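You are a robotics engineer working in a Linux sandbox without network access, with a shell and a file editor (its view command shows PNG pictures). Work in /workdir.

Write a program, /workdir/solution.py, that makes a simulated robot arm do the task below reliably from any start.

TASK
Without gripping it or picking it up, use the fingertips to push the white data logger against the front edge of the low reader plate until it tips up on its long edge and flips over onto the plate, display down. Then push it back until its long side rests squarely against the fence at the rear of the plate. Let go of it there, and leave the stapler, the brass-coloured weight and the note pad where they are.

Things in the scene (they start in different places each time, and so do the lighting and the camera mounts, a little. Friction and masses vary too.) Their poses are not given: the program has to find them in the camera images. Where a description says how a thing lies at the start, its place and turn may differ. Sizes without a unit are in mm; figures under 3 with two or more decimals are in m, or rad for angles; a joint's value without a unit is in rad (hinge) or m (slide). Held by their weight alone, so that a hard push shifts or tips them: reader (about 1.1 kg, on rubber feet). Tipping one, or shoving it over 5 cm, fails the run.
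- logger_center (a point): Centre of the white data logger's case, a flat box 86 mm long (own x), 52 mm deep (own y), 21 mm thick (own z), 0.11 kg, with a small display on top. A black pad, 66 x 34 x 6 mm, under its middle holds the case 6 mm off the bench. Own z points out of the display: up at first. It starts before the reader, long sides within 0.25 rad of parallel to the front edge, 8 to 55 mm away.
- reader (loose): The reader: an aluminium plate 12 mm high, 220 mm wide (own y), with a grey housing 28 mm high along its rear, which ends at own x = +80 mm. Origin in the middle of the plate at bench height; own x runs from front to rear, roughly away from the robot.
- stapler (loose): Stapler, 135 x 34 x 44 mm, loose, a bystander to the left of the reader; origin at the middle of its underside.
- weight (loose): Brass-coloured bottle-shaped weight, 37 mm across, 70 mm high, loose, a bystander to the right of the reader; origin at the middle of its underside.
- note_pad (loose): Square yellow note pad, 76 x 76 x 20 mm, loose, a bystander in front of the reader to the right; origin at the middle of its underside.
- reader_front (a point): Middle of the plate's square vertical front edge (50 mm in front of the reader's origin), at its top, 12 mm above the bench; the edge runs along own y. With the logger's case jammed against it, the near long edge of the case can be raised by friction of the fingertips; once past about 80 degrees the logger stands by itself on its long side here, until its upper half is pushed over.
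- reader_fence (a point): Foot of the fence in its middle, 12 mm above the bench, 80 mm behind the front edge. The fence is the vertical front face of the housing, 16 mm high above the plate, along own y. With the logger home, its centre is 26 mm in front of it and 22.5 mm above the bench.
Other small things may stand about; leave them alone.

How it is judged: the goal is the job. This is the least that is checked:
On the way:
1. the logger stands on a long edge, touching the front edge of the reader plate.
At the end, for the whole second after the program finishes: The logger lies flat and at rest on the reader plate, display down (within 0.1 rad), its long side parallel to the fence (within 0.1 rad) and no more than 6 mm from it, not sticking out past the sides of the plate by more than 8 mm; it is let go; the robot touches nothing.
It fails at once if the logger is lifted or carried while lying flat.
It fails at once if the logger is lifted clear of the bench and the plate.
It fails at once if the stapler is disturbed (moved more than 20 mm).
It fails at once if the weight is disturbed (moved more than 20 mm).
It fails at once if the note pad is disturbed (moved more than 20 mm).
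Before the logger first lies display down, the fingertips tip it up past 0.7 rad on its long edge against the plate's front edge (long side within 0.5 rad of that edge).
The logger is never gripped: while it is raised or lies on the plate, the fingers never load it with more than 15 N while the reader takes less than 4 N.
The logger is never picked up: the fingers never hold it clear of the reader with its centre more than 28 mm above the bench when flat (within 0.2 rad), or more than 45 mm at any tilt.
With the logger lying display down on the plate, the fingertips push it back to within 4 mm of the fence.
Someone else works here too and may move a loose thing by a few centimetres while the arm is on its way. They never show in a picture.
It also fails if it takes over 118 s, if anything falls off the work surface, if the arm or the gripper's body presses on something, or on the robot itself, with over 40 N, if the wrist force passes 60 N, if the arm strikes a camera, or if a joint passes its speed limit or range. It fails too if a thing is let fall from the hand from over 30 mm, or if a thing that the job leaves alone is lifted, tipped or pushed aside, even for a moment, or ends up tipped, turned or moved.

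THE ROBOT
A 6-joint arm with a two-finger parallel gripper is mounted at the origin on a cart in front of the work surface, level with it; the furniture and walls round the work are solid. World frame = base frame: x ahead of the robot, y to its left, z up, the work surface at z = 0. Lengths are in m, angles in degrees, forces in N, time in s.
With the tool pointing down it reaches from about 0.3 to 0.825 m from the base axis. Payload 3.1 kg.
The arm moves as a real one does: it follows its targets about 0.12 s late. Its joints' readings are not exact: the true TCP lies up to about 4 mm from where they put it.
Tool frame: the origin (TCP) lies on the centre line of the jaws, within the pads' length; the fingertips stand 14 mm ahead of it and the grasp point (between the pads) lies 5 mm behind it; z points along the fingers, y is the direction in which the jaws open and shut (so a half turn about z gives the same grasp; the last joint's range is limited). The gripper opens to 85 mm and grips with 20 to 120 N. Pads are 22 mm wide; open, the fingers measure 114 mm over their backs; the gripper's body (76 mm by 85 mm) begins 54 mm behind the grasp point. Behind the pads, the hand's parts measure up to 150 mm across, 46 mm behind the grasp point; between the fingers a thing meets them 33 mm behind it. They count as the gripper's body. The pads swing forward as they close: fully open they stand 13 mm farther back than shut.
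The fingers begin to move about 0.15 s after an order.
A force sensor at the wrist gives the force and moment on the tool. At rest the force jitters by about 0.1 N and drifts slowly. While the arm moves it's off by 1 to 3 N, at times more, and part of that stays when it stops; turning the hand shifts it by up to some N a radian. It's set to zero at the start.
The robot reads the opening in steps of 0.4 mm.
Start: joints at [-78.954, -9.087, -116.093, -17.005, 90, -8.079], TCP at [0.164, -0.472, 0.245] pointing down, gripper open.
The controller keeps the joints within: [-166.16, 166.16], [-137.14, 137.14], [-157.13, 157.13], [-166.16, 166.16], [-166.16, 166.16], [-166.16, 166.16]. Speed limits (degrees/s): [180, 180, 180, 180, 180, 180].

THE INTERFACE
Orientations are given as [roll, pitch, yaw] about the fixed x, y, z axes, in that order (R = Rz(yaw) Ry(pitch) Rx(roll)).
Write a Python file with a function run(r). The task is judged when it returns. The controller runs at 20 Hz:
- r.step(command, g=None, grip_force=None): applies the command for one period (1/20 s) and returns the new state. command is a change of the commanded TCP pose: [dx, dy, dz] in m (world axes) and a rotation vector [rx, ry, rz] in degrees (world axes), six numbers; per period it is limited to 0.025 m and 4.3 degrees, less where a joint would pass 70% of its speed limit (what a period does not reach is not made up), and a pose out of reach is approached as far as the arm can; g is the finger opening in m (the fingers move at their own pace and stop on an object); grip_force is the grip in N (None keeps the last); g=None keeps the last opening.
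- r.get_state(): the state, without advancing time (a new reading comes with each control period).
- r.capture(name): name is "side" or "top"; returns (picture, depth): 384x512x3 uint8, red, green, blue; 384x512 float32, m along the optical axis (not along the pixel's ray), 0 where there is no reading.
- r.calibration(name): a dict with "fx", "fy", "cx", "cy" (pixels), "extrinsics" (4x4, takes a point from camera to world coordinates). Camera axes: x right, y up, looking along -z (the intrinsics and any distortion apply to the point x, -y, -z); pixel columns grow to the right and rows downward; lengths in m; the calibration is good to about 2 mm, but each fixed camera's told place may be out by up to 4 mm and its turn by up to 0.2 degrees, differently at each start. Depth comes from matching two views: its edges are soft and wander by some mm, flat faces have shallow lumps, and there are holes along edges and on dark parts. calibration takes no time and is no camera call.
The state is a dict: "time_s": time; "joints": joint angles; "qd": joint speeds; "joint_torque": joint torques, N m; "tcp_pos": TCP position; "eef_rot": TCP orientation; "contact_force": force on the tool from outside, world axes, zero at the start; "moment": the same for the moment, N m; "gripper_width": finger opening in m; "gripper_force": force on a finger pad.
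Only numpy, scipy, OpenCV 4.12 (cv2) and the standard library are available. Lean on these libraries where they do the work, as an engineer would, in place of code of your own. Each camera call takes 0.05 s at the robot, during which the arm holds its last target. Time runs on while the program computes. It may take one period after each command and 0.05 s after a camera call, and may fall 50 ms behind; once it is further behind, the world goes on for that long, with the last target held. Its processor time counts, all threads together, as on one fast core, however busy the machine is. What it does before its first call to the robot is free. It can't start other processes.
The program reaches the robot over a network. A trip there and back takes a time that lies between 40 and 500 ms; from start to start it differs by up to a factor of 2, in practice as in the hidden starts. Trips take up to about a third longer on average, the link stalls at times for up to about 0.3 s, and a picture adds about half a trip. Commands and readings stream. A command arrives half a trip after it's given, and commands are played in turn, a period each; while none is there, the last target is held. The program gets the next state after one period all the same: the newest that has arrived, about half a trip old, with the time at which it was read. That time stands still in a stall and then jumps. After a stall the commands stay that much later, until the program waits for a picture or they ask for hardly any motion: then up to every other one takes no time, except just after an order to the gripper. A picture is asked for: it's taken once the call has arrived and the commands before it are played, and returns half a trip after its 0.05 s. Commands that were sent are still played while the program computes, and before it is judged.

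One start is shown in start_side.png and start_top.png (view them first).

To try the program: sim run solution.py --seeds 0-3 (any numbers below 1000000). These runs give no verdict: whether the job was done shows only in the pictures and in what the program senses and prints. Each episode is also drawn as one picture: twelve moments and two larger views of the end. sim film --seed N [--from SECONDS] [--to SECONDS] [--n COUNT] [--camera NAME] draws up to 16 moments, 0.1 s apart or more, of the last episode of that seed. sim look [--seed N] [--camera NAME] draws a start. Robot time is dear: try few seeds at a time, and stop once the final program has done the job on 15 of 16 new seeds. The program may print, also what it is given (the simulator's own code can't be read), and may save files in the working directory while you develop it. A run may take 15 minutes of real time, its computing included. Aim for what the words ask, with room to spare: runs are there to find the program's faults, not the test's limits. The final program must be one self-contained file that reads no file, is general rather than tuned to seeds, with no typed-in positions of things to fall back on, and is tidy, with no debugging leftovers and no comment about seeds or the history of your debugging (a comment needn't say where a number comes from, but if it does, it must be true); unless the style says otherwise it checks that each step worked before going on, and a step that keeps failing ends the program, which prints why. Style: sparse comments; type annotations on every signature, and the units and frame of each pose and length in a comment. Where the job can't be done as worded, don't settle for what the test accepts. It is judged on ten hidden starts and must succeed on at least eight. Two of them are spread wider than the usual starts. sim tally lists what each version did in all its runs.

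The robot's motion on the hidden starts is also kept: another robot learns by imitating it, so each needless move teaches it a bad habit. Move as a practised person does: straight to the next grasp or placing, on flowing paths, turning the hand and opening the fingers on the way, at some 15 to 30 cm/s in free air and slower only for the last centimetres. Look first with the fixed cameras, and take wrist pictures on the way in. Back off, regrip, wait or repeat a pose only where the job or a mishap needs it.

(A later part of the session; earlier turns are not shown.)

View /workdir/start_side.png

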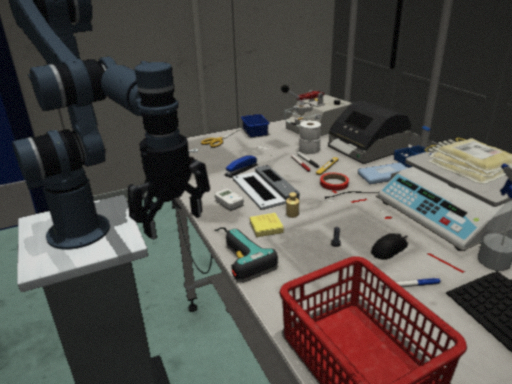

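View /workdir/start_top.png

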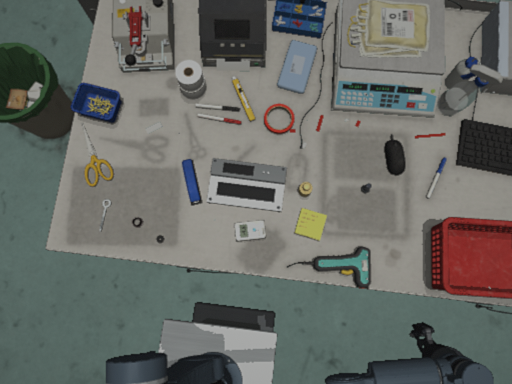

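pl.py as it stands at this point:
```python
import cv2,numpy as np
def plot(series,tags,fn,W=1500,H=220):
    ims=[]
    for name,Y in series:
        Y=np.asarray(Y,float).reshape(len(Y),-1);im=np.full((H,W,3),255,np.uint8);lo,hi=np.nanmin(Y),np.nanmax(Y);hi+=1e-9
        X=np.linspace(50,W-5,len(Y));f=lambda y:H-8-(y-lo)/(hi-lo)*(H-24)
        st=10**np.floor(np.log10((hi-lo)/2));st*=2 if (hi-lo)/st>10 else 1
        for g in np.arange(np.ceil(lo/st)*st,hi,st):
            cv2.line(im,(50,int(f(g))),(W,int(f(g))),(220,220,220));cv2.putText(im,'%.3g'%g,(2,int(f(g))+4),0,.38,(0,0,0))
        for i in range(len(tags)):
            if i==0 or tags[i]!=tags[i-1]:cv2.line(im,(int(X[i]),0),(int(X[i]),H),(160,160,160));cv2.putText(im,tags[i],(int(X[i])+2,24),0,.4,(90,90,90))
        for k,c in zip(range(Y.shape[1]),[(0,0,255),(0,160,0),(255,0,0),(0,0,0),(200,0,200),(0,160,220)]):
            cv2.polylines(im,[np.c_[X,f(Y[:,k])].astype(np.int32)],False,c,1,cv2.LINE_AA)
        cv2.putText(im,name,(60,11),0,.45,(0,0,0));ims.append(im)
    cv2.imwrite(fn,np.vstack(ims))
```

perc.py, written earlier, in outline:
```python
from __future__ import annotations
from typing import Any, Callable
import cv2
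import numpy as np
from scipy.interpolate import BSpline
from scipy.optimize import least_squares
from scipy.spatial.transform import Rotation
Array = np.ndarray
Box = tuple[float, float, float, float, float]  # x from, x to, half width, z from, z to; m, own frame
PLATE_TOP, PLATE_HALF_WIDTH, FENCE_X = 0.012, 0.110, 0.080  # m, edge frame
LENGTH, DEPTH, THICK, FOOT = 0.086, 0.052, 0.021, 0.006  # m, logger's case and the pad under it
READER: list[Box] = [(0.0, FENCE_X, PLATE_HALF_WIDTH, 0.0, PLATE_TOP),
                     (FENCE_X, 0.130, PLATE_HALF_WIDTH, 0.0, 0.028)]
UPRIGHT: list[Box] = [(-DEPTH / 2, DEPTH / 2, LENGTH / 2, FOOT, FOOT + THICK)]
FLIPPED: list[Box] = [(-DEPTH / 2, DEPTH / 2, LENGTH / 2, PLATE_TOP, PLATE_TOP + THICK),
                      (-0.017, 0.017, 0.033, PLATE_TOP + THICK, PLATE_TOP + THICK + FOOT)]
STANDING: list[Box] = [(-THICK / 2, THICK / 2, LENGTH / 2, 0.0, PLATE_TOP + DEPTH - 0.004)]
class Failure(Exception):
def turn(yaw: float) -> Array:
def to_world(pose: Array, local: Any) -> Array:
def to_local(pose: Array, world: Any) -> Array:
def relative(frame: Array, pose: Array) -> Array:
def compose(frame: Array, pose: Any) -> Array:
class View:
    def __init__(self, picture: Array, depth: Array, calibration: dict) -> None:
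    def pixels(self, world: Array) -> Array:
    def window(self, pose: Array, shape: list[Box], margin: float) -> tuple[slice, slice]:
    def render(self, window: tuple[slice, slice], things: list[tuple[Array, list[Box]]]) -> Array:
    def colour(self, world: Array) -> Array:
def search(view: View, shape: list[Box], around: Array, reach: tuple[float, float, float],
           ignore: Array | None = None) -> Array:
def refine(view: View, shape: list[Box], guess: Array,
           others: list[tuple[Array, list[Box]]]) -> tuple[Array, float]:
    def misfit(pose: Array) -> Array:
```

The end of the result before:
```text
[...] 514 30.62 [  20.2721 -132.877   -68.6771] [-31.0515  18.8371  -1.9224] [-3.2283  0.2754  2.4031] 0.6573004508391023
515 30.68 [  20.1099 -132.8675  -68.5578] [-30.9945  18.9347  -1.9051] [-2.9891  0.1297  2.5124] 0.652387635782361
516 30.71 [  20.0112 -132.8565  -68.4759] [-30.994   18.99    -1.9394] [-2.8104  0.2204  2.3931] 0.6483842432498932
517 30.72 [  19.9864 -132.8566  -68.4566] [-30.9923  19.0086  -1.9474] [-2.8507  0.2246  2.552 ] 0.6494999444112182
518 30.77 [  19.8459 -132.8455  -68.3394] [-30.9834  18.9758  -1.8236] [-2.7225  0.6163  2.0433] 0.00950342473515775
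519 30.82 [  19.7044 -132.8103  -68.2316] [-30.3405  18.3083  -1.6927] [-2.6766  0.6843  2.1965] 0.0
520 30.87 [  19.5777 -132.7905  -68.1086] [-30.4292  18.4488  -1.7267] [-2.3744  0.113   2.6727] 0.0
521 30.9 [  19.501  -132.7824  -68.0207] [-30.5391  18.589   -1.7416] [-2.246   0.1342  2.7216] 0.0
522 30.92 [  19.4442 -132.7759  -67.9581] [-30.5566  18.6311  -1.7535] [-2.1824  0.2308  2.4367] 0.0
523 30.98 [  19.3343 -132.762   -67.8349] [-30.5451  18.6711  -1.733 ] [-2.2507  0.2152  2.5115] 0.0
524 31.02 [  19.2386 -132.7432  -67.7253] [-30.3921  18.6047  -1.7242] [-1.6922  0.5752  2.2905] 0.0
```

```bash
cd /workdir; python3 - <<'E'
s=open('e1.py').read()
i=s.index("    a=Arm(r)")
s=s[:i]+'''    a=Arm(r);ori=Rotation.from_euler('z',R[2])*Rotation.from_euler('y',-4,degrees=True)*Rotation.from_euler('xz',[180,-90],degrees=True)
    G=.035;tip=ori.apply([0,0,.0127])+turn(R[2])[:,0]*(G/2+.007)+[0,0,.0017]
    W=lambda x,z:to_world(R,[x,l[1],z])-tip
    x0=l[0]-.026-.015
    a.tag='go';a.go([W(x0,.2),W(x0,.06)],3,ori,G);look(r,'side');look(r,'top');a.wait(6)
    a.p=np.array(a.st['tcp_pos']);a.R=Rotation.from_euler('xyz',a.st['eef_rot'],degrees=True)
    a.tag='down';a.go([W(x0,.015)],1,ori)
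    a.tag='push';a.go([W(-.052-.008,.015)],1.5);e=turn(R[2])[:,0]
    a.tag='creep';n=0
    for i in range(200):
        a.step(a.p+e*.0002)
        n+=a.st['gripper_force']>.8
        if n>12 or a.st['gripper_force']>3.5:break
    a.wait(15);look(r,'side')
    a.tag='arc';c=to_local(R,a.p+tip);rad=.048;piv=c[0]+rad;t0=np.arctan2(.003,rad)
    for t in np.linspace(t0,np.radians(90),100):
        a.step(W(piv-rad*np.cos(t),.012+rad*np.sin(t)))
        if a.st['gripper_force']>12:break
    a.wait(15);look(r,'side');a.tag='over'
    if a.st['gripper_force']<12:a.go([W(piv+.04,.060)],2.5)
    a.go([a.p+[0,0,.03]],1);a.wait(10);look(r,'side')
  finally:
    pickle.dump((LOG,PICS,R,l,tip),open('e2.pkl','wb'))
'''
open('e2.py','w').write(s)
E
sim run e2.py --seeds 1
cat > p2.py <<'E'
import pickle;from pl import *;from perc import *
L,P,R,l,tip=pickle.load(open('e2.pkl','rb'));L=L[80:];g=lambda k:np.array([x[k] for x in L])
c=to_local(R,g('cmd')+tip);p=to_local(R,g('tcp_pos')+tip)
plot([('tip',p*1e3),('F',g('contact_force')@turn(R[2])),('M',g('moment')@turn(R[2])/.18),('gf',g('gripper_force')*2),('w',g('gripper_width')*1e3)],g('tag'),'a.png')
cv2.imwrite('b.png',np.hstack([cv2.resize(p[1][0][110:230,170:290,::-1],None,fx=4,fy=4,interpolation=cv2.INTER_CUBIC) for p in P[3:]]))
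E
python3 p2.py
```

View /workdir/a.png

View /workdir/b.png

```text
seed 1: ran (24.43 s, 0.36 s of it while the program computed)
  peaks (forces smoothed over 0.04 s; joint_speed as a share of its limit): {'wrist_N': 19.12, 'joint_speed': 0.34}
  printed:
    [0.56884778 0.07996182 0.17042606] [-0.06519532 -0.00237744 -0.06183104]
seed 1 drawn, picture: /workdir/pics/film_6_1.png
1 run
```

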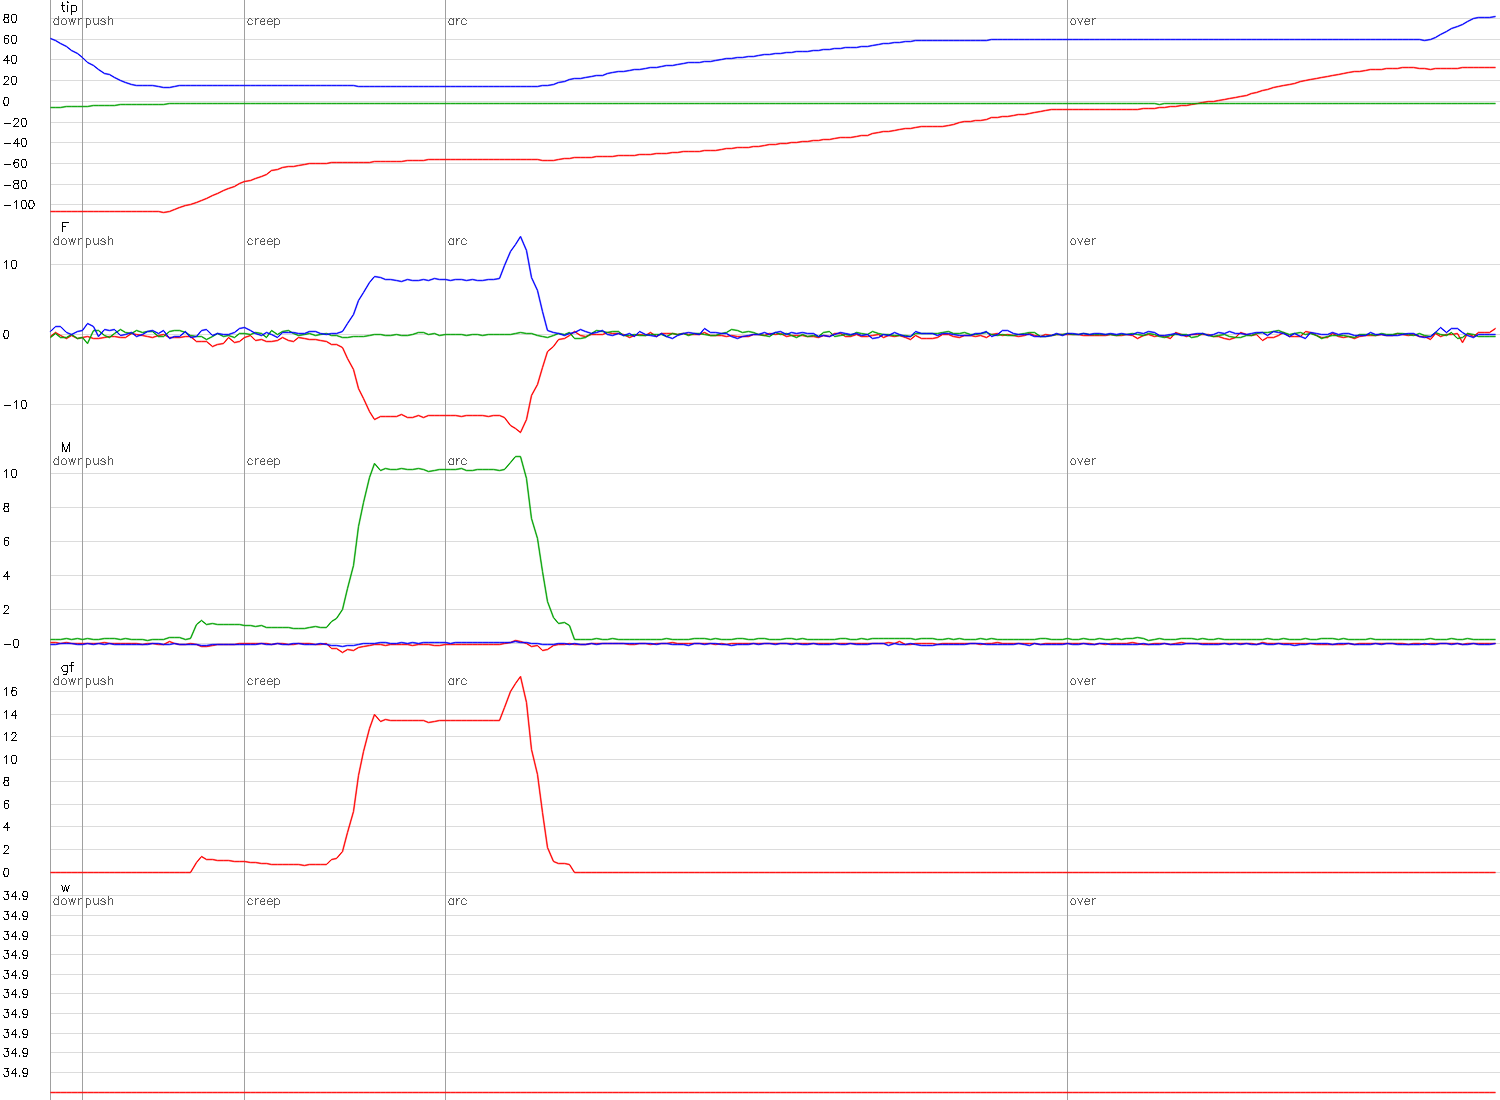

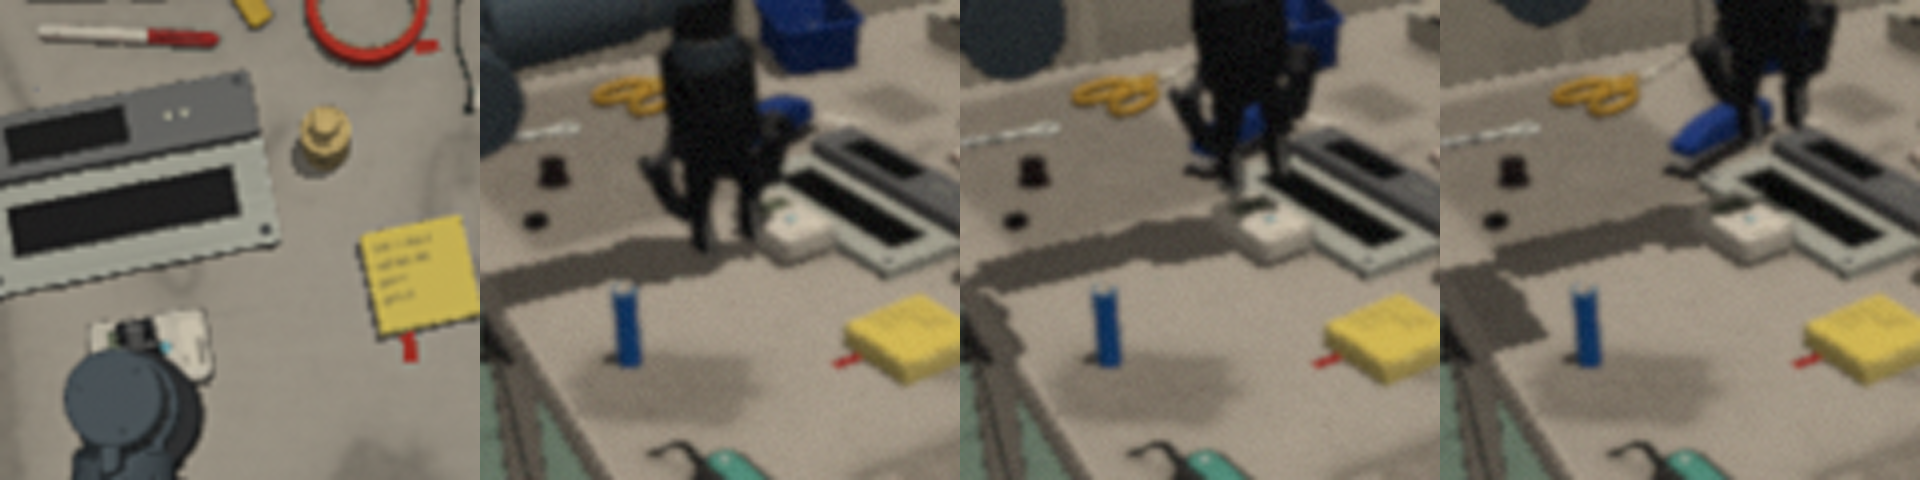

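```bash
cd /workdir; cat > idn.py <<'E'
import pickle;from perc import *;from pl import *
np.set_printoptions(precision=3,suppress=True,linewidth=200)
L,P,R,l=pickle.load(open('e1.pkl','rb'));g=lambda k:np.array([x[k] for x in L])
q=g('joints');t=g('time_s');tau=g('joint_torque');c=g('cmd');p=g('tcp_pos')
off=(c-p)[370]*0+ (c-p)[75]
def ik(p,ph):
    r=np.sqrt(p[:,0]**2+p[:,1]**2-.074**2);w=r+1j*p[:,2]-.2343j-(0.2186+0.2078j)*np.exp(-1j*ph)
    d=abs(w);a=np.arccos((d*d+.3381**2-.3563**2)/(2*d*.3381));b=np.arccos((d*d-.3381**2-.3563**2)/(2*.3381*.3563))
    q2=np.pi/2-np.angle(w)-a;q3=-b;return np.degrees(np.c_[q2,q3,ph-q2+q3])
ph=np.radians(q[75,1]-q[75,2]+q[75,3]);qc=ik(c-off,ph)
print(qc[75],q[75,1:4])
for a,b,name in((70,200,'a.png'),(495,650,'b.png')):
    tc=t[a]+.05*np.arange(b-a);best=None
    for D in np.arange(.2,.9,.01):
        e=np.interp(t[a:b],tc+D,qc[a:b,2])-q[a:b,3]
        if best is None or abs(e-np.median(e)).mean()<best[0]:best=(abs(e-np.median(e)).mean(),D)
    D=best[1];print(best)
    T=np.arange(t[a],t[b],.02);I=lambda y:np.interp(T,t[a:b],y)
    E=np.c_[tuple(np.interp(T,tc+D,qc[a:b,j])-I(q[a:b,j+1]) for j in range(3))]
    Q=np.c_[tuple(I(q[a:b,j]-q[a,j]) for j in(1,2,3))]
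    plot([('q',Q),('e',E),('tau',np.c_[tuple(I(tau[a:b,j]-tau[a,j]) for j in(1,2,3))])],[str(int(x*2)/2) for x in T],name,H=280)
E
python3 idn.py
```

View /workdir/a.png

View /workdir/b.png

```text
[   2.435 -143.74   -61.873] [   2.434 -143.726  -61.859]
(np.float64(0.0865841383508815), np.float64(0.6000000000000003))
(np.float64(0.1037234303657091), np.float64(0.6500000000000004))
```

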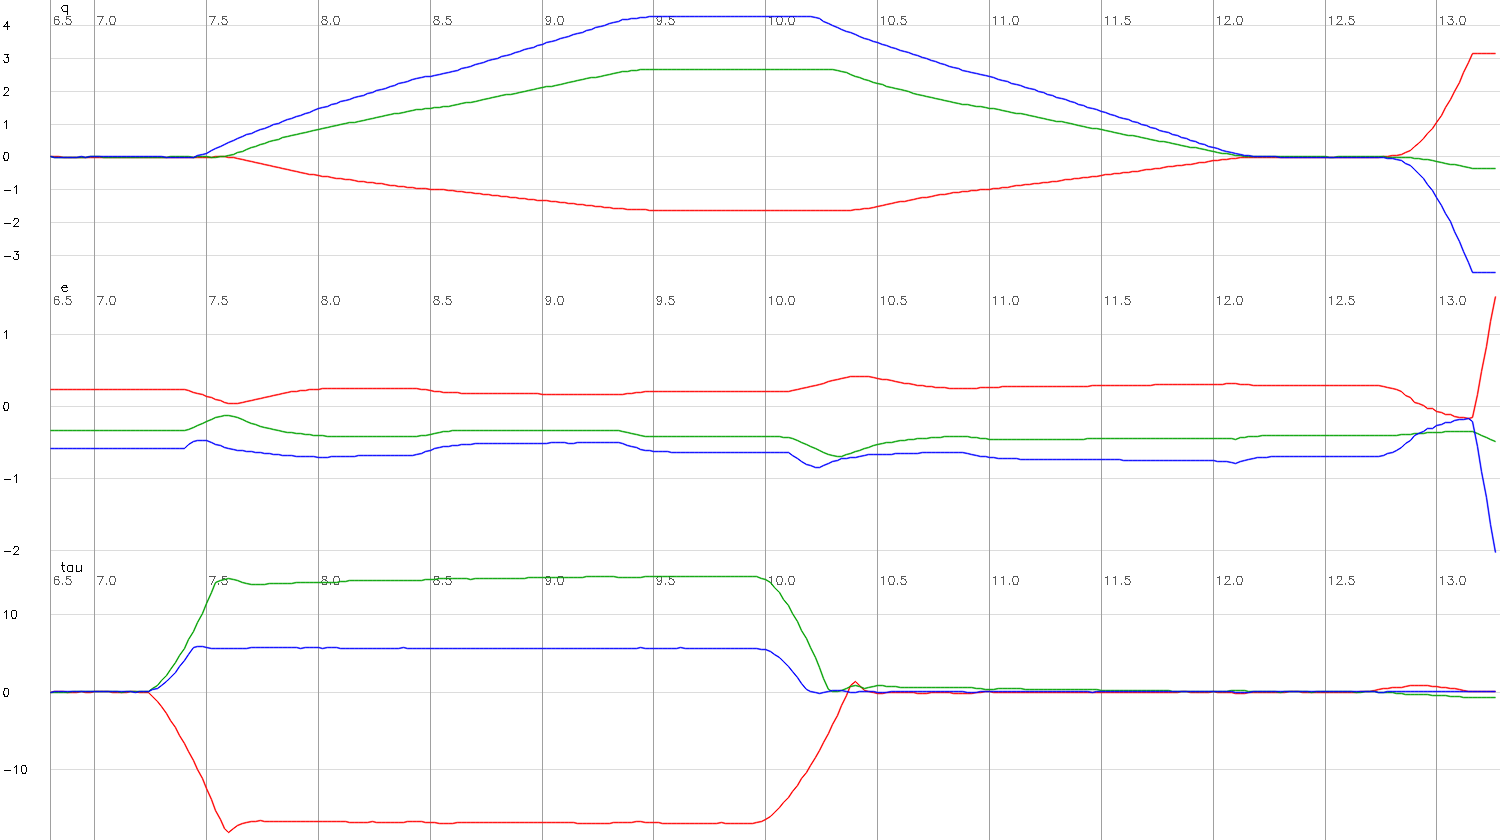

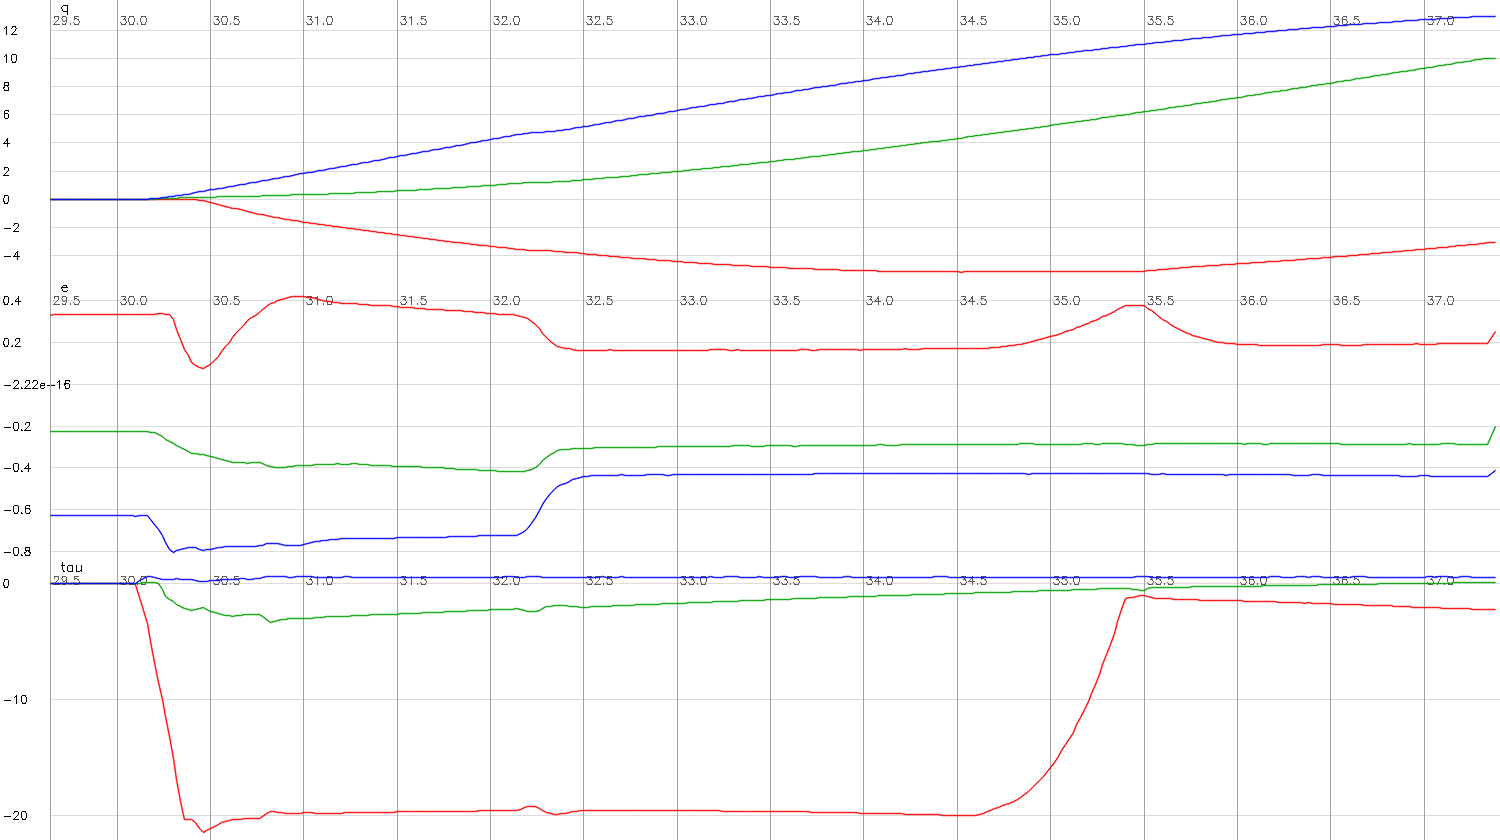

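```bash
cd /workdir; cat > solution.py <<'E'
"""Flip the data logger over the reader's front edge and push it home against the fence.

Lengths are in m, angles in rad, forces in N and times in s. A planar pose is (x, y, yaw), in the
world frame unless said otherwise. The edge frame has its origin on the bench under the middle of
the plate's front edge, x towards the fence, y to the left and z up. The nose is the middle of the
fingertips' leading edge.

The nose reaches just below the case, whose lower edge then rests on the side of the fingers. Wedged
between them and the plate, the logger stays up even when the squeeze is light.
"""
from __future__ import annotations

from typing import Any, Iterator, NamedTuple

import cv2
import numpy as np
from scipy.interpolate import BSpline
from scipy.optimize import least_squares
from scipy.spatial.transform import Rotation

Array = np.ndarray
Box = tuple[float, float, float, float, float]  # x from, x to, half width, z from, z to; m, own frame

PLATE_TOP, PLATE_HALF_WIDTH, FENCE_X = 0.012, 0.110, 0.080  # m, edge frame
LENGTH, DEPTH, THICK, FOOT = 0.086, 0.052, 0.021, 0.006  # m, logger's case and the pad under it
READER: list[Box] = [(0.0, FENCE_X, PLATE_HALF_WIDTH, 0.0, PLATE_TOP),
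                     (FENCE_X, 0.130, PLATE_HALF_WIDTH, 0.0, 0.028)]
# The logger's planar pose is that of its centre, with x across its long sides.
UPRIGHT: list[Box] = [(-DEPTH / 2, DEPTH / 2, LENGTH / 2, FOOT, FOOT + THICK)]
FLIPPED: list[Box] = [(-DEPTH / 2, DEPTH / 2, LENGTH / 2, PLATE_TOP, PLATE_TOP + THICK),
                      (-0.017, 0.017, 0.033, PLATE_TOP + THICK, PLATE_TOP + THICK + FOOT)]
STANDING: list[Box] = [(-THICK / 2, THICK / 2, LENGTH / 2, 0.0, DEPTH + PLATE_TOP / 2)]
GOOD_FIT = 0.6  # share of a shape's pixels

PERIOD = 0.05  # s
OPENING = 0.020  # m
NOSE = np.array([0.011, 0.0, 0.0135])  # m, tool frame
LEAN = 0.035  # rad, fingers point this far forward
SHOULDER = np.array([0.0, 0.0, 0.234])  # m, world: a point on the second joint's axis
SKIM = 0.0007  # m, fingertips above the bench while pushing
STANDOFF = 0.014  # m, gap to the logger when coming down
HOVER = 0.048  # m, nose above the bench for the close look
CREEP = 0.0027  # m/s, keeps the overshoot on contact to about 2 mm despite the link's delay
JAM_FORCE = 3.0  # N
ATTEMPTS = 3


class Failure(Exception):
    """A step did not work and the job cannot go on."""


def turn(yaw: float) -> Array:
    c, s = np.cos(yaw), np.sin(yaw)
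    return np.array([[c, -s, 0.0], [s, c, 0.0], [0.0, 0.0, 1.0]])


def to_world(pose: Array, local: Any) -> Array:
    """Points (m) in the frame of a planar pose -> world frame."""
    return np.asarray(local) @ turn(pose[2]).T + [pose[0], pose[1], 0.0]


def to_local(pose: Array, world: Any) -> Array:
    """Points (m) in the world frame -> frame of a planar pose."""
    return (np.asarray(world) - [pose[0], pose[1], 0.0]) @ turn(pose[2])


def relative(frame: Array, pose: Array) -> Array:
    """A planar pose (m, m, rad) as seen from another one."""
    return np.append(to_local(frame, [pose[0], pose[1], 0.0])[:2], pose[2] - frame[2])


def compose(frame: Array, pose: Any) -> Array:
    """Inverse of relative()."""
    return np.append(to_world(frame, [pose[0], pose[1], 0.0])[:2], pose[2] + frame[2])


class View:
    """One picture as world points (m), levelled so that the bench lies at z = 0, without the robot."""

    def __init__(self, picture: Array, depth: Array, calibration: dict, tcp: Array) -> None:
        self.picture, self.calibration = picture, calibration
        self.mount = np.asarray(calibration["extrinsics"])
        self.eye = self.mount[:3, 3]
        rows, cols = np.indices(depth.shape)
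        self.rays = np.dstack([(cols - calibration["cx"]) / calibration["fx"],
                               (calibration["cy"] - rows) / calibration["fy"],
                               -np.ones(depth.shape)]) @ self.mount[:3, :3].T
        points = self.eye + self.rays * depth[..., None]
        x, y, z = points[::3, ::3].reshape(-1, 3).T
        near = (x > 0.35) & (x < 0.75) & (abs(y) < 0.35) & (abs(z) < 0.03)
        basis, z = np.column_stack([x[near], y[near], np.ones(near.sum())]), z[near]
        plane = np.array([0.0, 0.0, np.percentile(z, 35)])
        for band in (0.007, 0.006, 0.005, 0.005):
            bench = abs(z - basis @ plane) < band
            plane = np.linalg.lstsq(basis[bench], z[bench], rcond=None)[0]
        level = points[..., :2] @ plane[:2] + plane[2]
        self.points = self.eye + self.rays * (depth * self.eye[2] / (self.eye[2] - level))[..., None]
        x, y, z = np.moveaxis(self.points, 2, 0)
        robot = (z > 0.11) | ((z > tcp[2] - 0.019) & (np.hypot(x - tcp[0], y - tcp[1]) < 0.08))
        robot = cv2.dilate((robot & (depth > 0)).astype(np.uint8), np.ones((5, 5), np.uint8))
        self.valid = (depth > 0) & (robot == 0)

    def pixels(self, world: Array) -> Array:
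        """World points (m) -> (column, row)."""
        p, c = (world - self.eye) @ self.mount[:3, :3], self.calibration
        return np.column_stack([c["cx"] - c["fx"] * p[:, 0] / p[:, 2], c["cy"] + c["fy"] * p[:, 1] / p[:, 2]])

    def window(self, pose: Array, shape: list[Box], margin: float) -> tuple[slice, slice]:
        """Rows and columns that show a shape and a margin (m) round it."""
        corners = [(x, y, z) for x0, x1, w, _, top in shape
                   for x in (x0 - margin, x1 + margin) for y in (-w - margin, w + margin) for z in (0.0, top)]
        col, row, width, height = cv2.boundingRect(self.pixels(to_world(pose, corners)).astype(np.int32))
        return slice(max(row, 0), row + height), slice(max(col, 0), col + width)

    def render(self, window: tuple[slice, slice], things: list[tuple[Array, list[Box]]]) -> Array:
        """Height (m) at which each ray would meet the things or the bench, with soft edges."""
        rays = self.rays[window]
        height = np.zeros(rays.shape[:2])
        for pose, shape in things:
            eye, inverse = to_local(pose, self.eye), 1.0 / (np.moveaxis(rays @ turn(pose[2]), 2, 0) + 1e-12)
            for x0, x1, w, z0, z1 in shape:
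                a = (np.array([x0, -w, z0]) - eye)[:, None, None] * inverse
                b = (np.array([x1, w, z1]) - eye)[:, None, None] * inverse
                enter, leave = np.minimum(a, b).max(0), np.maximum(a, b).min(0)
                height = np.maximum(height, np.where(enter < leave, eye[2] + enter * rays[..., 2], 0.0))
        return cv2.GaussianBlur(height, (0, 0), 1.0)

    def brightness(self, world: Array) -> Array:
        """Grey levels at world points (m)."""
        cols, rows = np.rint(self.pixels(world)).astype(int).T
        return self.picture[rows.clip(0, 383), cols.clip(0, 511)].mean(1)


def search(view: View, shape: list[Box], around: Array, reach: tuple[float, float, float],
           reader: Array | None = None) -> Array:
    """Coarse planar pose of a shape within reach (m, m, rad) of a pose; the reader, if given, is left out."""
    cell, border, cap = 0.004, 0.010, 0.045  # m
    span = np.hypot(*reach[:2])
    points = view.points[view.valid]
    keep = (points[:, 2] > -0.015) & (np.hypot(*(points[:, :2] - around[:2]).T) < span + 2 * shape[0][2])
    points, rgb = points[keep], view.picture[view.valid][keep].astype(float)
    height = points[:, 2].clip(0.0, cap)
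    height[(rgb.min(1) < 0.5 * rgb.max(1)) & (rgb.max(1) > 70)] = 0.0  # neither thing sought is colourful
    if reader is not None:
        x, y, z = to_local(reader, points).T
        for x0, x1, w, _, top in READER:
            height[(x > x0) & (x < x1) & (abs(y) < w) & (z < top + 0.008)] = 0.0
    xs = np.arange(shape[0][0] - border, max(box[1] for box in shape) + border, cell)
    ys = np.arange(-shape[0][2] - border, shape[0][2] + border, cell)
    template = np.zeros((len(xs), len(ys)), np.float32)
    for x0, x1, w, _, top in shape:
        template[np.ix_((xs >= x0) & (xs < x1), abs(ys) < w)] = min(top, cap)
    ones = np.ones_like(template)
    origin = np.array([xs[0], ys[0]]) - span
    size = np.array(template.shape) + int(2 * span / cell)
    shifts = np.indices(size - template.shape + 1).transpose(1, 2, 0) * cell - span
    best, found = np.inf, around
    for yaw in np.arange(-reach[2], reach[2] + 0.01, 0.075):
        frame = around + [0.0, 0.0, yaw]
        index = np.rint((to_local(frame, points)[:, :2] - origin) / cell).astype(int)
        inside = ((index >= 0) & (index < size)).all(1)
        flat = np.ravel_multi_index(index[inside].T, size)
        count, total = (np.bincount(flat, w, size.prod()).reshape(size) for w in (None, height[inside]))
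        mean, seen = (total / np.maximum(count, 1)).astype(np.float32), (count > 0).astype(np.float32)
        cells, squares, cross, own = (cv2.matchTemplate(a, b, cv2.TM_CCORR) for a, b in
                                      ((seen, ones), (mean ** 2, ones), (mean, template), (seen, template ** 2)))
        cost = (squares - 2 * cross + own) / np.maximum(own, 1e-6)
        cost[(cells < 0.25 * template.size) | (abs(shifts @ turn(yaw)[:2, :2].T) > reach[:2]).any(2)] = np.inf
        at = np.unravel_index(cost.argmin(), cost.shape)
        if cost[at] < best:
            best, found = cost[at], compose(frame, [*shifts[at], 0.0])
    return found


def refine(view: View, shape: list[Box], guess: Array,
           others: list[tuple[Array, list[Box]]]) -> tuple[Array, float]:
    """Planar pose that best explains the depths, and the share of the shape's pixels that agree."""
    window = view.window(guess, shape, 0.015)
    height, usable = view.points[window][..., 2], view.valid[window]
    if usable.sum() < 50:
        return guess, 0.0
    background = view.render(window, others)
    steps = np.diag([0.0015, 0.0015, 0.0015 / shape[0][2]])  # m, m, rad

    def misfit(pose: Array) -> Array:
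        return (np.maximum(view.render(window, [(pose, shape)]), background) - height)[usable]

    def slope(pose: Array) -> Array:
        return np.column_stack([(misfit(pose + s) - misfit(pose - s)) / (2 * s.sum()) for s in steps])

    pose = least_squares(misfit, guess, slope, x_scale=steps.sum(0), loss="cauchy", f_scale=0.005, max_nfev=8).x
    own = (view.render(window, [(pose, shape)]) > background + 0.008)[usable]
    return pose, float((abs(misfit(pose))[own] < 0.006).sum() / max(own.sum(), 100))


def shows_pad(view: View, logger: Array) -> bool:
    """Whether the black pad is on top of a logger lying on the plate at a planar pose."""
    grid = np.mgrid[-1:1:7j, -1:1:7j, 1:1:1j].reshape(3, -1).T
    pad = view.brightness(to_world(logger, grid * [0.010, 0.022, FLIPPED[1][4]]))
    case = view.brightness(to_world(logger, grid * [DEPTH / 2, LENGTH / 2, FLIPPED[0][4] - 0.004]))
    return bool(np.median(pad) < 0.5 * np.percentile(case, 90))


class Scene(NamedTuple):
    edge: Array  # planar pose of the edge frame, world frame
    logger: Array  # planar pose, edge frame
    shape: list[Box]  # how the logger lies


def find_logger(view: View, reader: Array, shapes: list[list[Box]]) -> Scene | None:
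    """The logger in the first of the shapes that fits, given the reader's rough planar pose."""
    for shape in shapes:
        x, reach = ((-0.085, (0.065, 0.15, 0.675)) if shape is UPRIGHT else
                    (0.035, (0.030, 0.11, 0.45)) if shape is FLIPPED else (0.010, (0.035, 0.11, 0.3)))
        guess = search(view, shape, compose(reader, [x, 0.0, 0.0]), reach, reader)
        edge, reader_fit = refine(view, READER, reader, [(guess, shape)])
        logger, fit = refine(view, shape, guess, [(edge, READER)])
        if min(fit, reader_fit) > GOOD_FIT and (shape is not FLIPPED or shows_pad(view, logger)):
            return Scene(edge, relative(edge, logger), shape)
    return None


def curve(points: Any) -> Array:
    """Smooth path from the first point to the last that rounds the ones between (m)."""
    degree = min(3, len(points) - 1)
    knots = np.r_[[0.0] * degree, np.linspace(0.0, 1.0, len(points) - degree + 1), [1.0] * degree]
    return BSpline(knots, np.array(points), degree)(np.linspace(0.0, 1.0, 120))


def pace(path: Array, speed: Any, accel: float, end_speed: float = 0.0) -> Iterator[tuple[Array, float]]:
    """Each period's point (m) on a path and the share done, within speeds (m/s) and an acceleration (m/s2)."""
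    along = np.r_[0.0, np.cumsum(np.linalg.norm(np.diff(path, axis=0), axis=1))]
    limits, done, now = np.broadcast_to(speed, along.shape), 0.0, 0.0
    while done < along[-1]:
        now = min(np.interp(done, along, limits), now + accel * PERIOD,
                  braking_speed(along[-1] - done, accel, end_speed))
        done = min(done + now * PERIOD, along[-1])
        yield np.array([np.interp(done, along, axis) for axis in path.T]), done / along[-1]


def braking_speed(distance: float, accel: float, end_speed: float) -> float:
    """Highest speed (m/s) from which the end speed is still reached within a distance (m)."""
    half_step = accel * PERIOD / 2
    return max(np.sqrt(half_step ** 2 + 2 * accel * max(distance, 0.0)) - half_step, end_speed, 0.002)


def facing(yaw: float) -> Rotation:
    """Tool orientation for pushing along a world heading (rad), fingers side by side."""
    return Rotation.from_euler("xyz", [np.pi, -LEAN, yaw])


class Arm:
    """Moves the nose (m, world frame) and keeps track of the commanded pose."""

    def __init__(self, robot: Any) -> None:
        self.robot = robot
        self.state = robot.get_state()
        self.floor = 0.0  # m, world z that the arm reads when the fingertips touch the bench
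        self.adopt_reading()

    def adopt_reading(self) -> None:
        """At rest, take the pose read as the pose commanded."""
        self.tcp = np.array(self.state["tcp_pos"])
        self.attitude = Rotation.from_euler("xyz", self.state["eef_rot"], degrees=True)

    @property
    def nose(self) -> Array:
        return self.tcp + self.attitude.apply(NOSE) - [0.0, 0.0, self.floor]

    @property
    def nose_read(self) -> Array:
        attitude = Rotation.from_euler("xyz", self.state["eef_rot"], degrees=True)
        return self.state["tcp_pos"] + attitude.apply(NOSE) - [0.0, 0.0, self.floor]

    @property
    def load(self) -> float:
        """Force (N) on both fingers together."""
        return 2.0 * self.state["gripper_force"]

    def step(self, nose: Array, attitude: Rotation, shoulder_lead: float = 0.0) -> None:
        """Command a pose, raised by an extra turn (rad) of the second joint alone."""
        heading = np.radians(self.state["joints"][0])
        lead = Rotation.from_rotvec(shoulder_lead * np.array([np.sin(heading), -np.cos(heading), 0.0]))
        tcp = SHOULDER + lead.apply(nose + [0.0, 0.0, self.floor] - attitude.apply(NOSE) - SHOULDER)
        attitude = lead * attitude
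        change = np.r_[tcp - self.tcp, (attitude * self.attitude.inv()).as_rotvec(degrees=True)]
        self.state = self.robot.step(change, OPENING)
        self.tcp, self.attitude = tcp, attitude

    def glide(self, points: Any, speed: float, yaw: float | None = None, end_speed: float = 0.0) -> None:
        """Move through free air by way of world points (m), turning to a heading (rad) on the way."""
        start = self.attitude
        swing = np.zeros(3) if yaw is None else (facing(yaw) * start.inv()).as_rotvec()
        for point, share in pace(curve([self.nose, *points]), speed, 2.0 * speed + 0.05, end_speed):
            self.step(point, Rotation.from_rotvec(swing * share) * start)
            if self.load > 15.0 and self.nose_read[2] > PLATE_TOP + 0.008:
                raise Failure("the fingers ran into something")

    def feel(self, direction: Array, free: float, limit: float, force: float,
             travel: float | None = None) -> Array | None:
        """Advance briskly for `free` (m), then creep until the load passes a force (N).

        Returns where the nose was then (m, world), or None after `limit` (m). If a thing pushed on the
        way has a known `travel` (m), its first touch tells better how far is free.
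        """
        start, attitude = self.nose, self.attitude
        gone, speed, clear = 0.0, CREEP, None
        while gone < limit:
            speed = min(0.05, speed + 0.15 * PERIOD, braking_speed(free - gone, 0.12, CREEP))
            gone += speed * PERIOD
            self.step(start + direction * gone, attitude)
            read = (self.nose_read - start) @ direction
            if self.load > force and (travel is None or clear is not None):
                return self.nose_read
            if self.load < 0.02:
                clear = read
            elif travel is not None and clear is not None:
                free, travel = min(clear + travel - 0.0025, limit), None
        return None

    def look(self, camera: str) -> View:
        return View(*self.robot.capture(camera), self.robot.calibration(camera), self.tcp)

    def settle(self) -> None:
        """Hold still until the readings show the arm at rest."""
        for _ in range(40):
            self.step(self.nose, self.attitude)
            if np.linalg.norm(self.nose_read - self.nose) < 0.012 and abs(self.state["qd"]).max() < 0.6:
                return
        raise Failure("the arm does not come to rest where it was sent")


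def near_side(logger: Array) -> float:
    """Edge-frame x (m) at which the fingers meet the near side of a logger at a planar pose there."""
    return logger[0] - DEPTH / 2 / np.cos(logger[2]) - (OPENING / 2 + 0.004) * abs(np.tan(logger[2]))


def survey(arm: Arm) -> tuple[Scene, View]:
    for _ in range(ATTEMPTS):
        view = arm.look("top")
        reader = search(view, READER, np.array([0.54, 0.0, 0.0]), (0.16, 0.26, 0.6))
        scene = find_logger(view, reader, [UPRIGHT])
        if scene is not None:
            return scene, view
    raise Failure("cannot find the reader with the logger before it")


def observe(arm: Arm, camera: str, edge: Array, shapes: list[list[Box]]) -> Scene | None:
    """Look again at a reader last seen at a planar pose."""
    view = arm.look(camera)
    return find_logger(view, search(view, READER, edge, (0.06, 0.06, 0.3)), shapes)


def look_closely(arm: Arm, edge: Array) -> Scene:
    """Where things are now, by both cameras: they may have been moved, and the cameras' errors differ."""
    for _ in range(ATTEMPTS):
        top = arm.look("top")
        side = observe(arm, "side", edge, [UPRIGHT])
        if side is None:
            continue
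        reader, fit = refine(top, READER, side.edge, [(compose(side.edge, side.logger), UPRIGHT)])
        return side._replace(edge=(side.edge + reader) / 2) if fit > GOOD_FIT else side
    raise Failure("lost sight of the logger")


def touch_bench(arm: Arm, spot: Array, yaw: float) -> None:
    """Come down at a spot (m, world) and learn the bench's height: the arm's readings are too rough."""
    arm.glide([[*spot[:2], arm.nose[2] - 0.008], [*spot[:2], 0.02], [*spot[:2], 0.005]], 0.12, yaw, CREEP)
    touch = arm.feel(np.array([0.0, 0.0, -1.0]), 0.0, 0.012, 0.3)
    if touch is None or touch[2] > 0.008:
        raise Failure("the fingertips did not find the bench")
    arm.floor += touch[2]
    for share in (0.6, 1.0, 1.0):
        arm.step(arm.nose + [0.0, 0.0, share * (SKIM - arm.nose[2])], arm.attitude)


def push_to_edge(arm: Arm, scene: Scene) -> Array:
    """Push the logger against the plate; returns the edge frame as the touch places it."""
    free = -DEPTH - to_local(scene.edge, arm.nose)[0]
    travel = -DEPTH - near_side(scene.logger)
    if arm.feel(turn(scene.edge[2])[:, 0], free - 0.009, free + 0.02, JAM_FORCE, travel) is None:
        raise Failure("the logger did not come up against the plate")
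    return compose(scene.edge, [to_local(scene.edge, arm.nose)[0] + DEPTH, 0.0, 0.0])


def flip_path(start: Array) -> tuple[Array, Array]:
    """Nose points (m, edge frame) and speeds (m/s) that roll the logger over from a start there."""
    # The case's lower near edge circles the plate's edge, then the case's own far corner on the plate.
    radius = np.hypot(DEPTH, PLATE_TOP - FOOT)
    rise = np.linspace(0.0, np.arctan2(DEPTH, PLATE_TOP - FOOT), 80)
    slack = np.interp(rise, [0.0, 0.25, 0.75, 1.0, 1.4], [0.0, 0.0, 0.0013, 0.0013, 0.0])  # m
    first = [radius - DEPTH, PLATE_TOP] + (radius + slack)[:, None] * np.c_[-np.cos(rise), np.sin(rise)]
    fall = np.linspace(np.arctan2(DEPTH, THICK), 1.85, 30)[1:]
    second = np.hypot(DEPTH, THICK) * np.c_[-np.cos(fall), np.sin(fall)] + first[-1] + [THICK, -DEPTH]
    corner = np.vstack([[-DEPTH, FOOT], first, second])
    below = np.r_[np.full(1 + len(first), FOOT - start[2]),
                  np.interp(fall, [fall[0], 1.55, 1.85], [FOOT - start[2], 0.003, 0.0])]  # m, clears the pad
    speed = np.r_[0.012, np.interp(rise, [0.0, 0.8, 1.3], [0.014, 0.016, 0.035]), np.full(len(fall), 0.035)]
    return np.column_stack([corner[:, 0], np.full(len(corner), start[1]), corner[:, 1] - below]), speed


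def flip(arm: Arm, edge: Array) -> None:
    path, speed = flip_path(to_local(edge, arm.nose))
    attitude = arm.attitude
    for count, (point, _) in enumerate(pace(path, speed, 0.08, 0.02)):
        # The shoulder reverses here; without a brief lead its friction would take the fingers off the case.
        arm.step(to_world(edge, point), attitude, 0.0055 * np.exp(-count * PERIOD / 0.27))
        if arm.load > 30.0:
            break
    y = path[0, 1]
    arm.glide(to_world(edge, [[0.030, y, 0.074], [-0.012, y, 0.074]]), 0.12)


def push_home(arm: Arm, edge: Array, logger: Array) -> bool:
    """Push a flipped logger (planar pose, edge frame) to the fence; whether it stopped there."""
    x, y, z = near_side(logger) - 0.009, logger[1], PLATE_TOP + 0.005
    home = FENCE_X - DEPTH
    arm.glide(to_world(edge, [[x - 0.006, y, 0.05], [x - 0.006, y, z], [x, y, z]]), 0.12, edge[2], 0.02)
    stop = arm.feel(turn(edge[2])[:, 0], home - x - 0.002, home - x + 0.008, JAM_FORCE)
    x = to_local(edge, arm.nose)[0]
    arm.glide(to_world(edge, [[x - 0.015, y, z], [x - 0.025, y, 0.04], [x - 0.04, y, 0.10]]), 0.15)
    return stop is not None and to_local(edge, stop)[0] > home - 0.003


def do_job(arm: Arm) -> None:
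    scene, view = survey(arm)
    spot = to_world(scene.edge, [near_side(scene.logger) - STANDOFF, scene.logger[1], HOVER])
    start = arm.nose
    arm.glide([[*(start + spot)[:2] / 2, start[2]], [*spot[:2], 0.19], [*spot[:2], 0.12], spot], 0.28, scene.edge[2])
    scene = look_closely(arm, scene.edge)
    arm.settle()
    arm.adopt_reading()
    print("close", scene.edge, scene.logger)
    touch_bench(arm, to_world(scene.edge, [near_side(scene.logger) - STANDOFF, scene.logger[1], 0.0]), scene.edge[2])
    edge = push_to_edge(arm, scene)
    flip(arm, edge)
    seen = observe(arm, "side", scene.edge, [FLIPPED, UPRIGHT, STANDING])
    print("after", seen, "floor", arm.floor, "edge", relative(scene.edge, edge))
    if seen is None or seen.shape is not FLIPPED:
        raise Failure("not flipped")
    print(push_home(arm, edge, seen.logger))
    print(observe(arm, "side", scene.edge, [FLIPPED]))


def run(r: Any) -> None:
    try:
        do_job(Arm(r))
    except Failure as failure:
        print("Stopped:", failure)
E
cat > wrap.txt <<'E'

import pickle as _pk, sys as _sys
np.set_printoptions(precision=4,suppress=True,linewidth=200)
_run=run
class _R:
    def __init__(s,r): s.r=r;s.log=[];s.pics=[]
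    def get_state(s): return s.r.get_state()
    def calibration(s,n): return s.r.calibration(n)
    def capture(s,n):
        a=s.r.capture(n);s.pics.append((n,a,s.r.calibration(n),_sys._getframe(1).f_locals['self'].tcp.copy(),len(s.log)));return a
    def step(s,c,g=None):
        st=s.r.step(c,g);f=_sys._getframe(1);a=f.f_locals['self'];f=f.f_back
        s.log.append(dict(st,cmd=a.nose,floor=a.floor,tag=f.f_code.co_name[:2]+':'+f.f_back.f_code.co_name));return st
def run(r):
    w=_R(r)
    try:_run(w)
    finally:
        k=int(abs(w.pics[0][2]['extrinsics'][0,3])*1e6)%100000;print('log',k);_pk.dump((w.log,w.pics),open('d/r%d.pkl'%k,'wb'))
E
cat > dev.sh <<'E'
cat solution.py wrap.txt > dev.py; sim run dev.py --seeds $1
E
cat > p3.py <<'E'
import pickle,sys;from pl import *;from solution import *
ims=[]
for k in sys.argv[1:]:
    L,P=pickle.load(open('d/r%s.pkl'%k,'rb'));i0=[i for i,x in enumerate(L) if x['tag']=='fe:touch_bench'][0];L=L[i0:];g=lambda k:np.array([x[k] for x in L])
    Rr=Rotation.from_euler('xyz',g('eef_rot'),degrees=True);n=g('tcp_pos')+Rr.apply(NOSE)-[0,0,L[-1]['floor']]
    j=[i for i,x in enumerate(L) if x['tag'].startswith('fl')][0];yaw=np.radians(L[j]['eef_rot'][2]);c=L[j]['cmd'];E=compose(np.r_[c[:2],yaw],[.052,0,0])
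    p=to_local(E,n);tags=g('tag')
    plot([('nose',p*1e3),('F',np.c_[g('contact_force')@turn(yaw),g('gripper_force')*2]),('gf<3',np.clip(g('gripper_force')*2,0,3))],tags,'t.png',H=170 if len(sys.argv)>2 else 300);ims.append(cv2.imread('t.png'))
    if len(sys.argv)==2:
      for i in range(j-12,j+170,3):
        if i<len(L):
          C=p[i]+[0,0,.0053];print(i,tags[i][:6],(p[i]*1e3).round(1),'psi %.0f rho %.2f'%(np.degrees(np.arctan2(C[2]-.012,-C[0])),np.hypot(C[0],C[2]-.012)*1e3),(L[i]['contact_force']@turn(yaw)).round(1),round(L[i]['gripper_force']*2,2))
cv2.imwrite('a.png',np.vstack(ims))
E
sh dev.sh 1
```

```text
seed 1: ran (26.29 s, 0.55 s of it while the program computed)
  peaks (forces smoothed over 0.04 s; joint_speed as a share of its limit): {'wrist_N': 24.34, 'joint_speed': 0.35}
  printed:
    close [0.5679 0.078  0.175 ] [-0.0637  0.0015 -0.0108]
    after Scene(edge=array([0.5731, 0.0738, 0.1767]), logger=array([0.0422, 0.0026, 0.0094]), shape=[(-0.026, 0.026, 0.043, 0.012, 0.033), (-0.017, 0.017, 0.033, 0.033, 0.039)]) floor -0.0007812305655513583 edge [ 0.0012 -0.      0.    ]
    True
    Scene(edge=array([0.5743, 0.0717, 0.1802]), logger=array([0.0539, 0.0034, 0.0248]), shape=[(-0.026, 0.026, 0.043, 0.012, 0.033), (-0.017, 0.017, 0.033, 0.033, 0.039)])
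    log 72452
seed 1 drawn, picture: /workdir/pics/film_7_1.png
1 run
```

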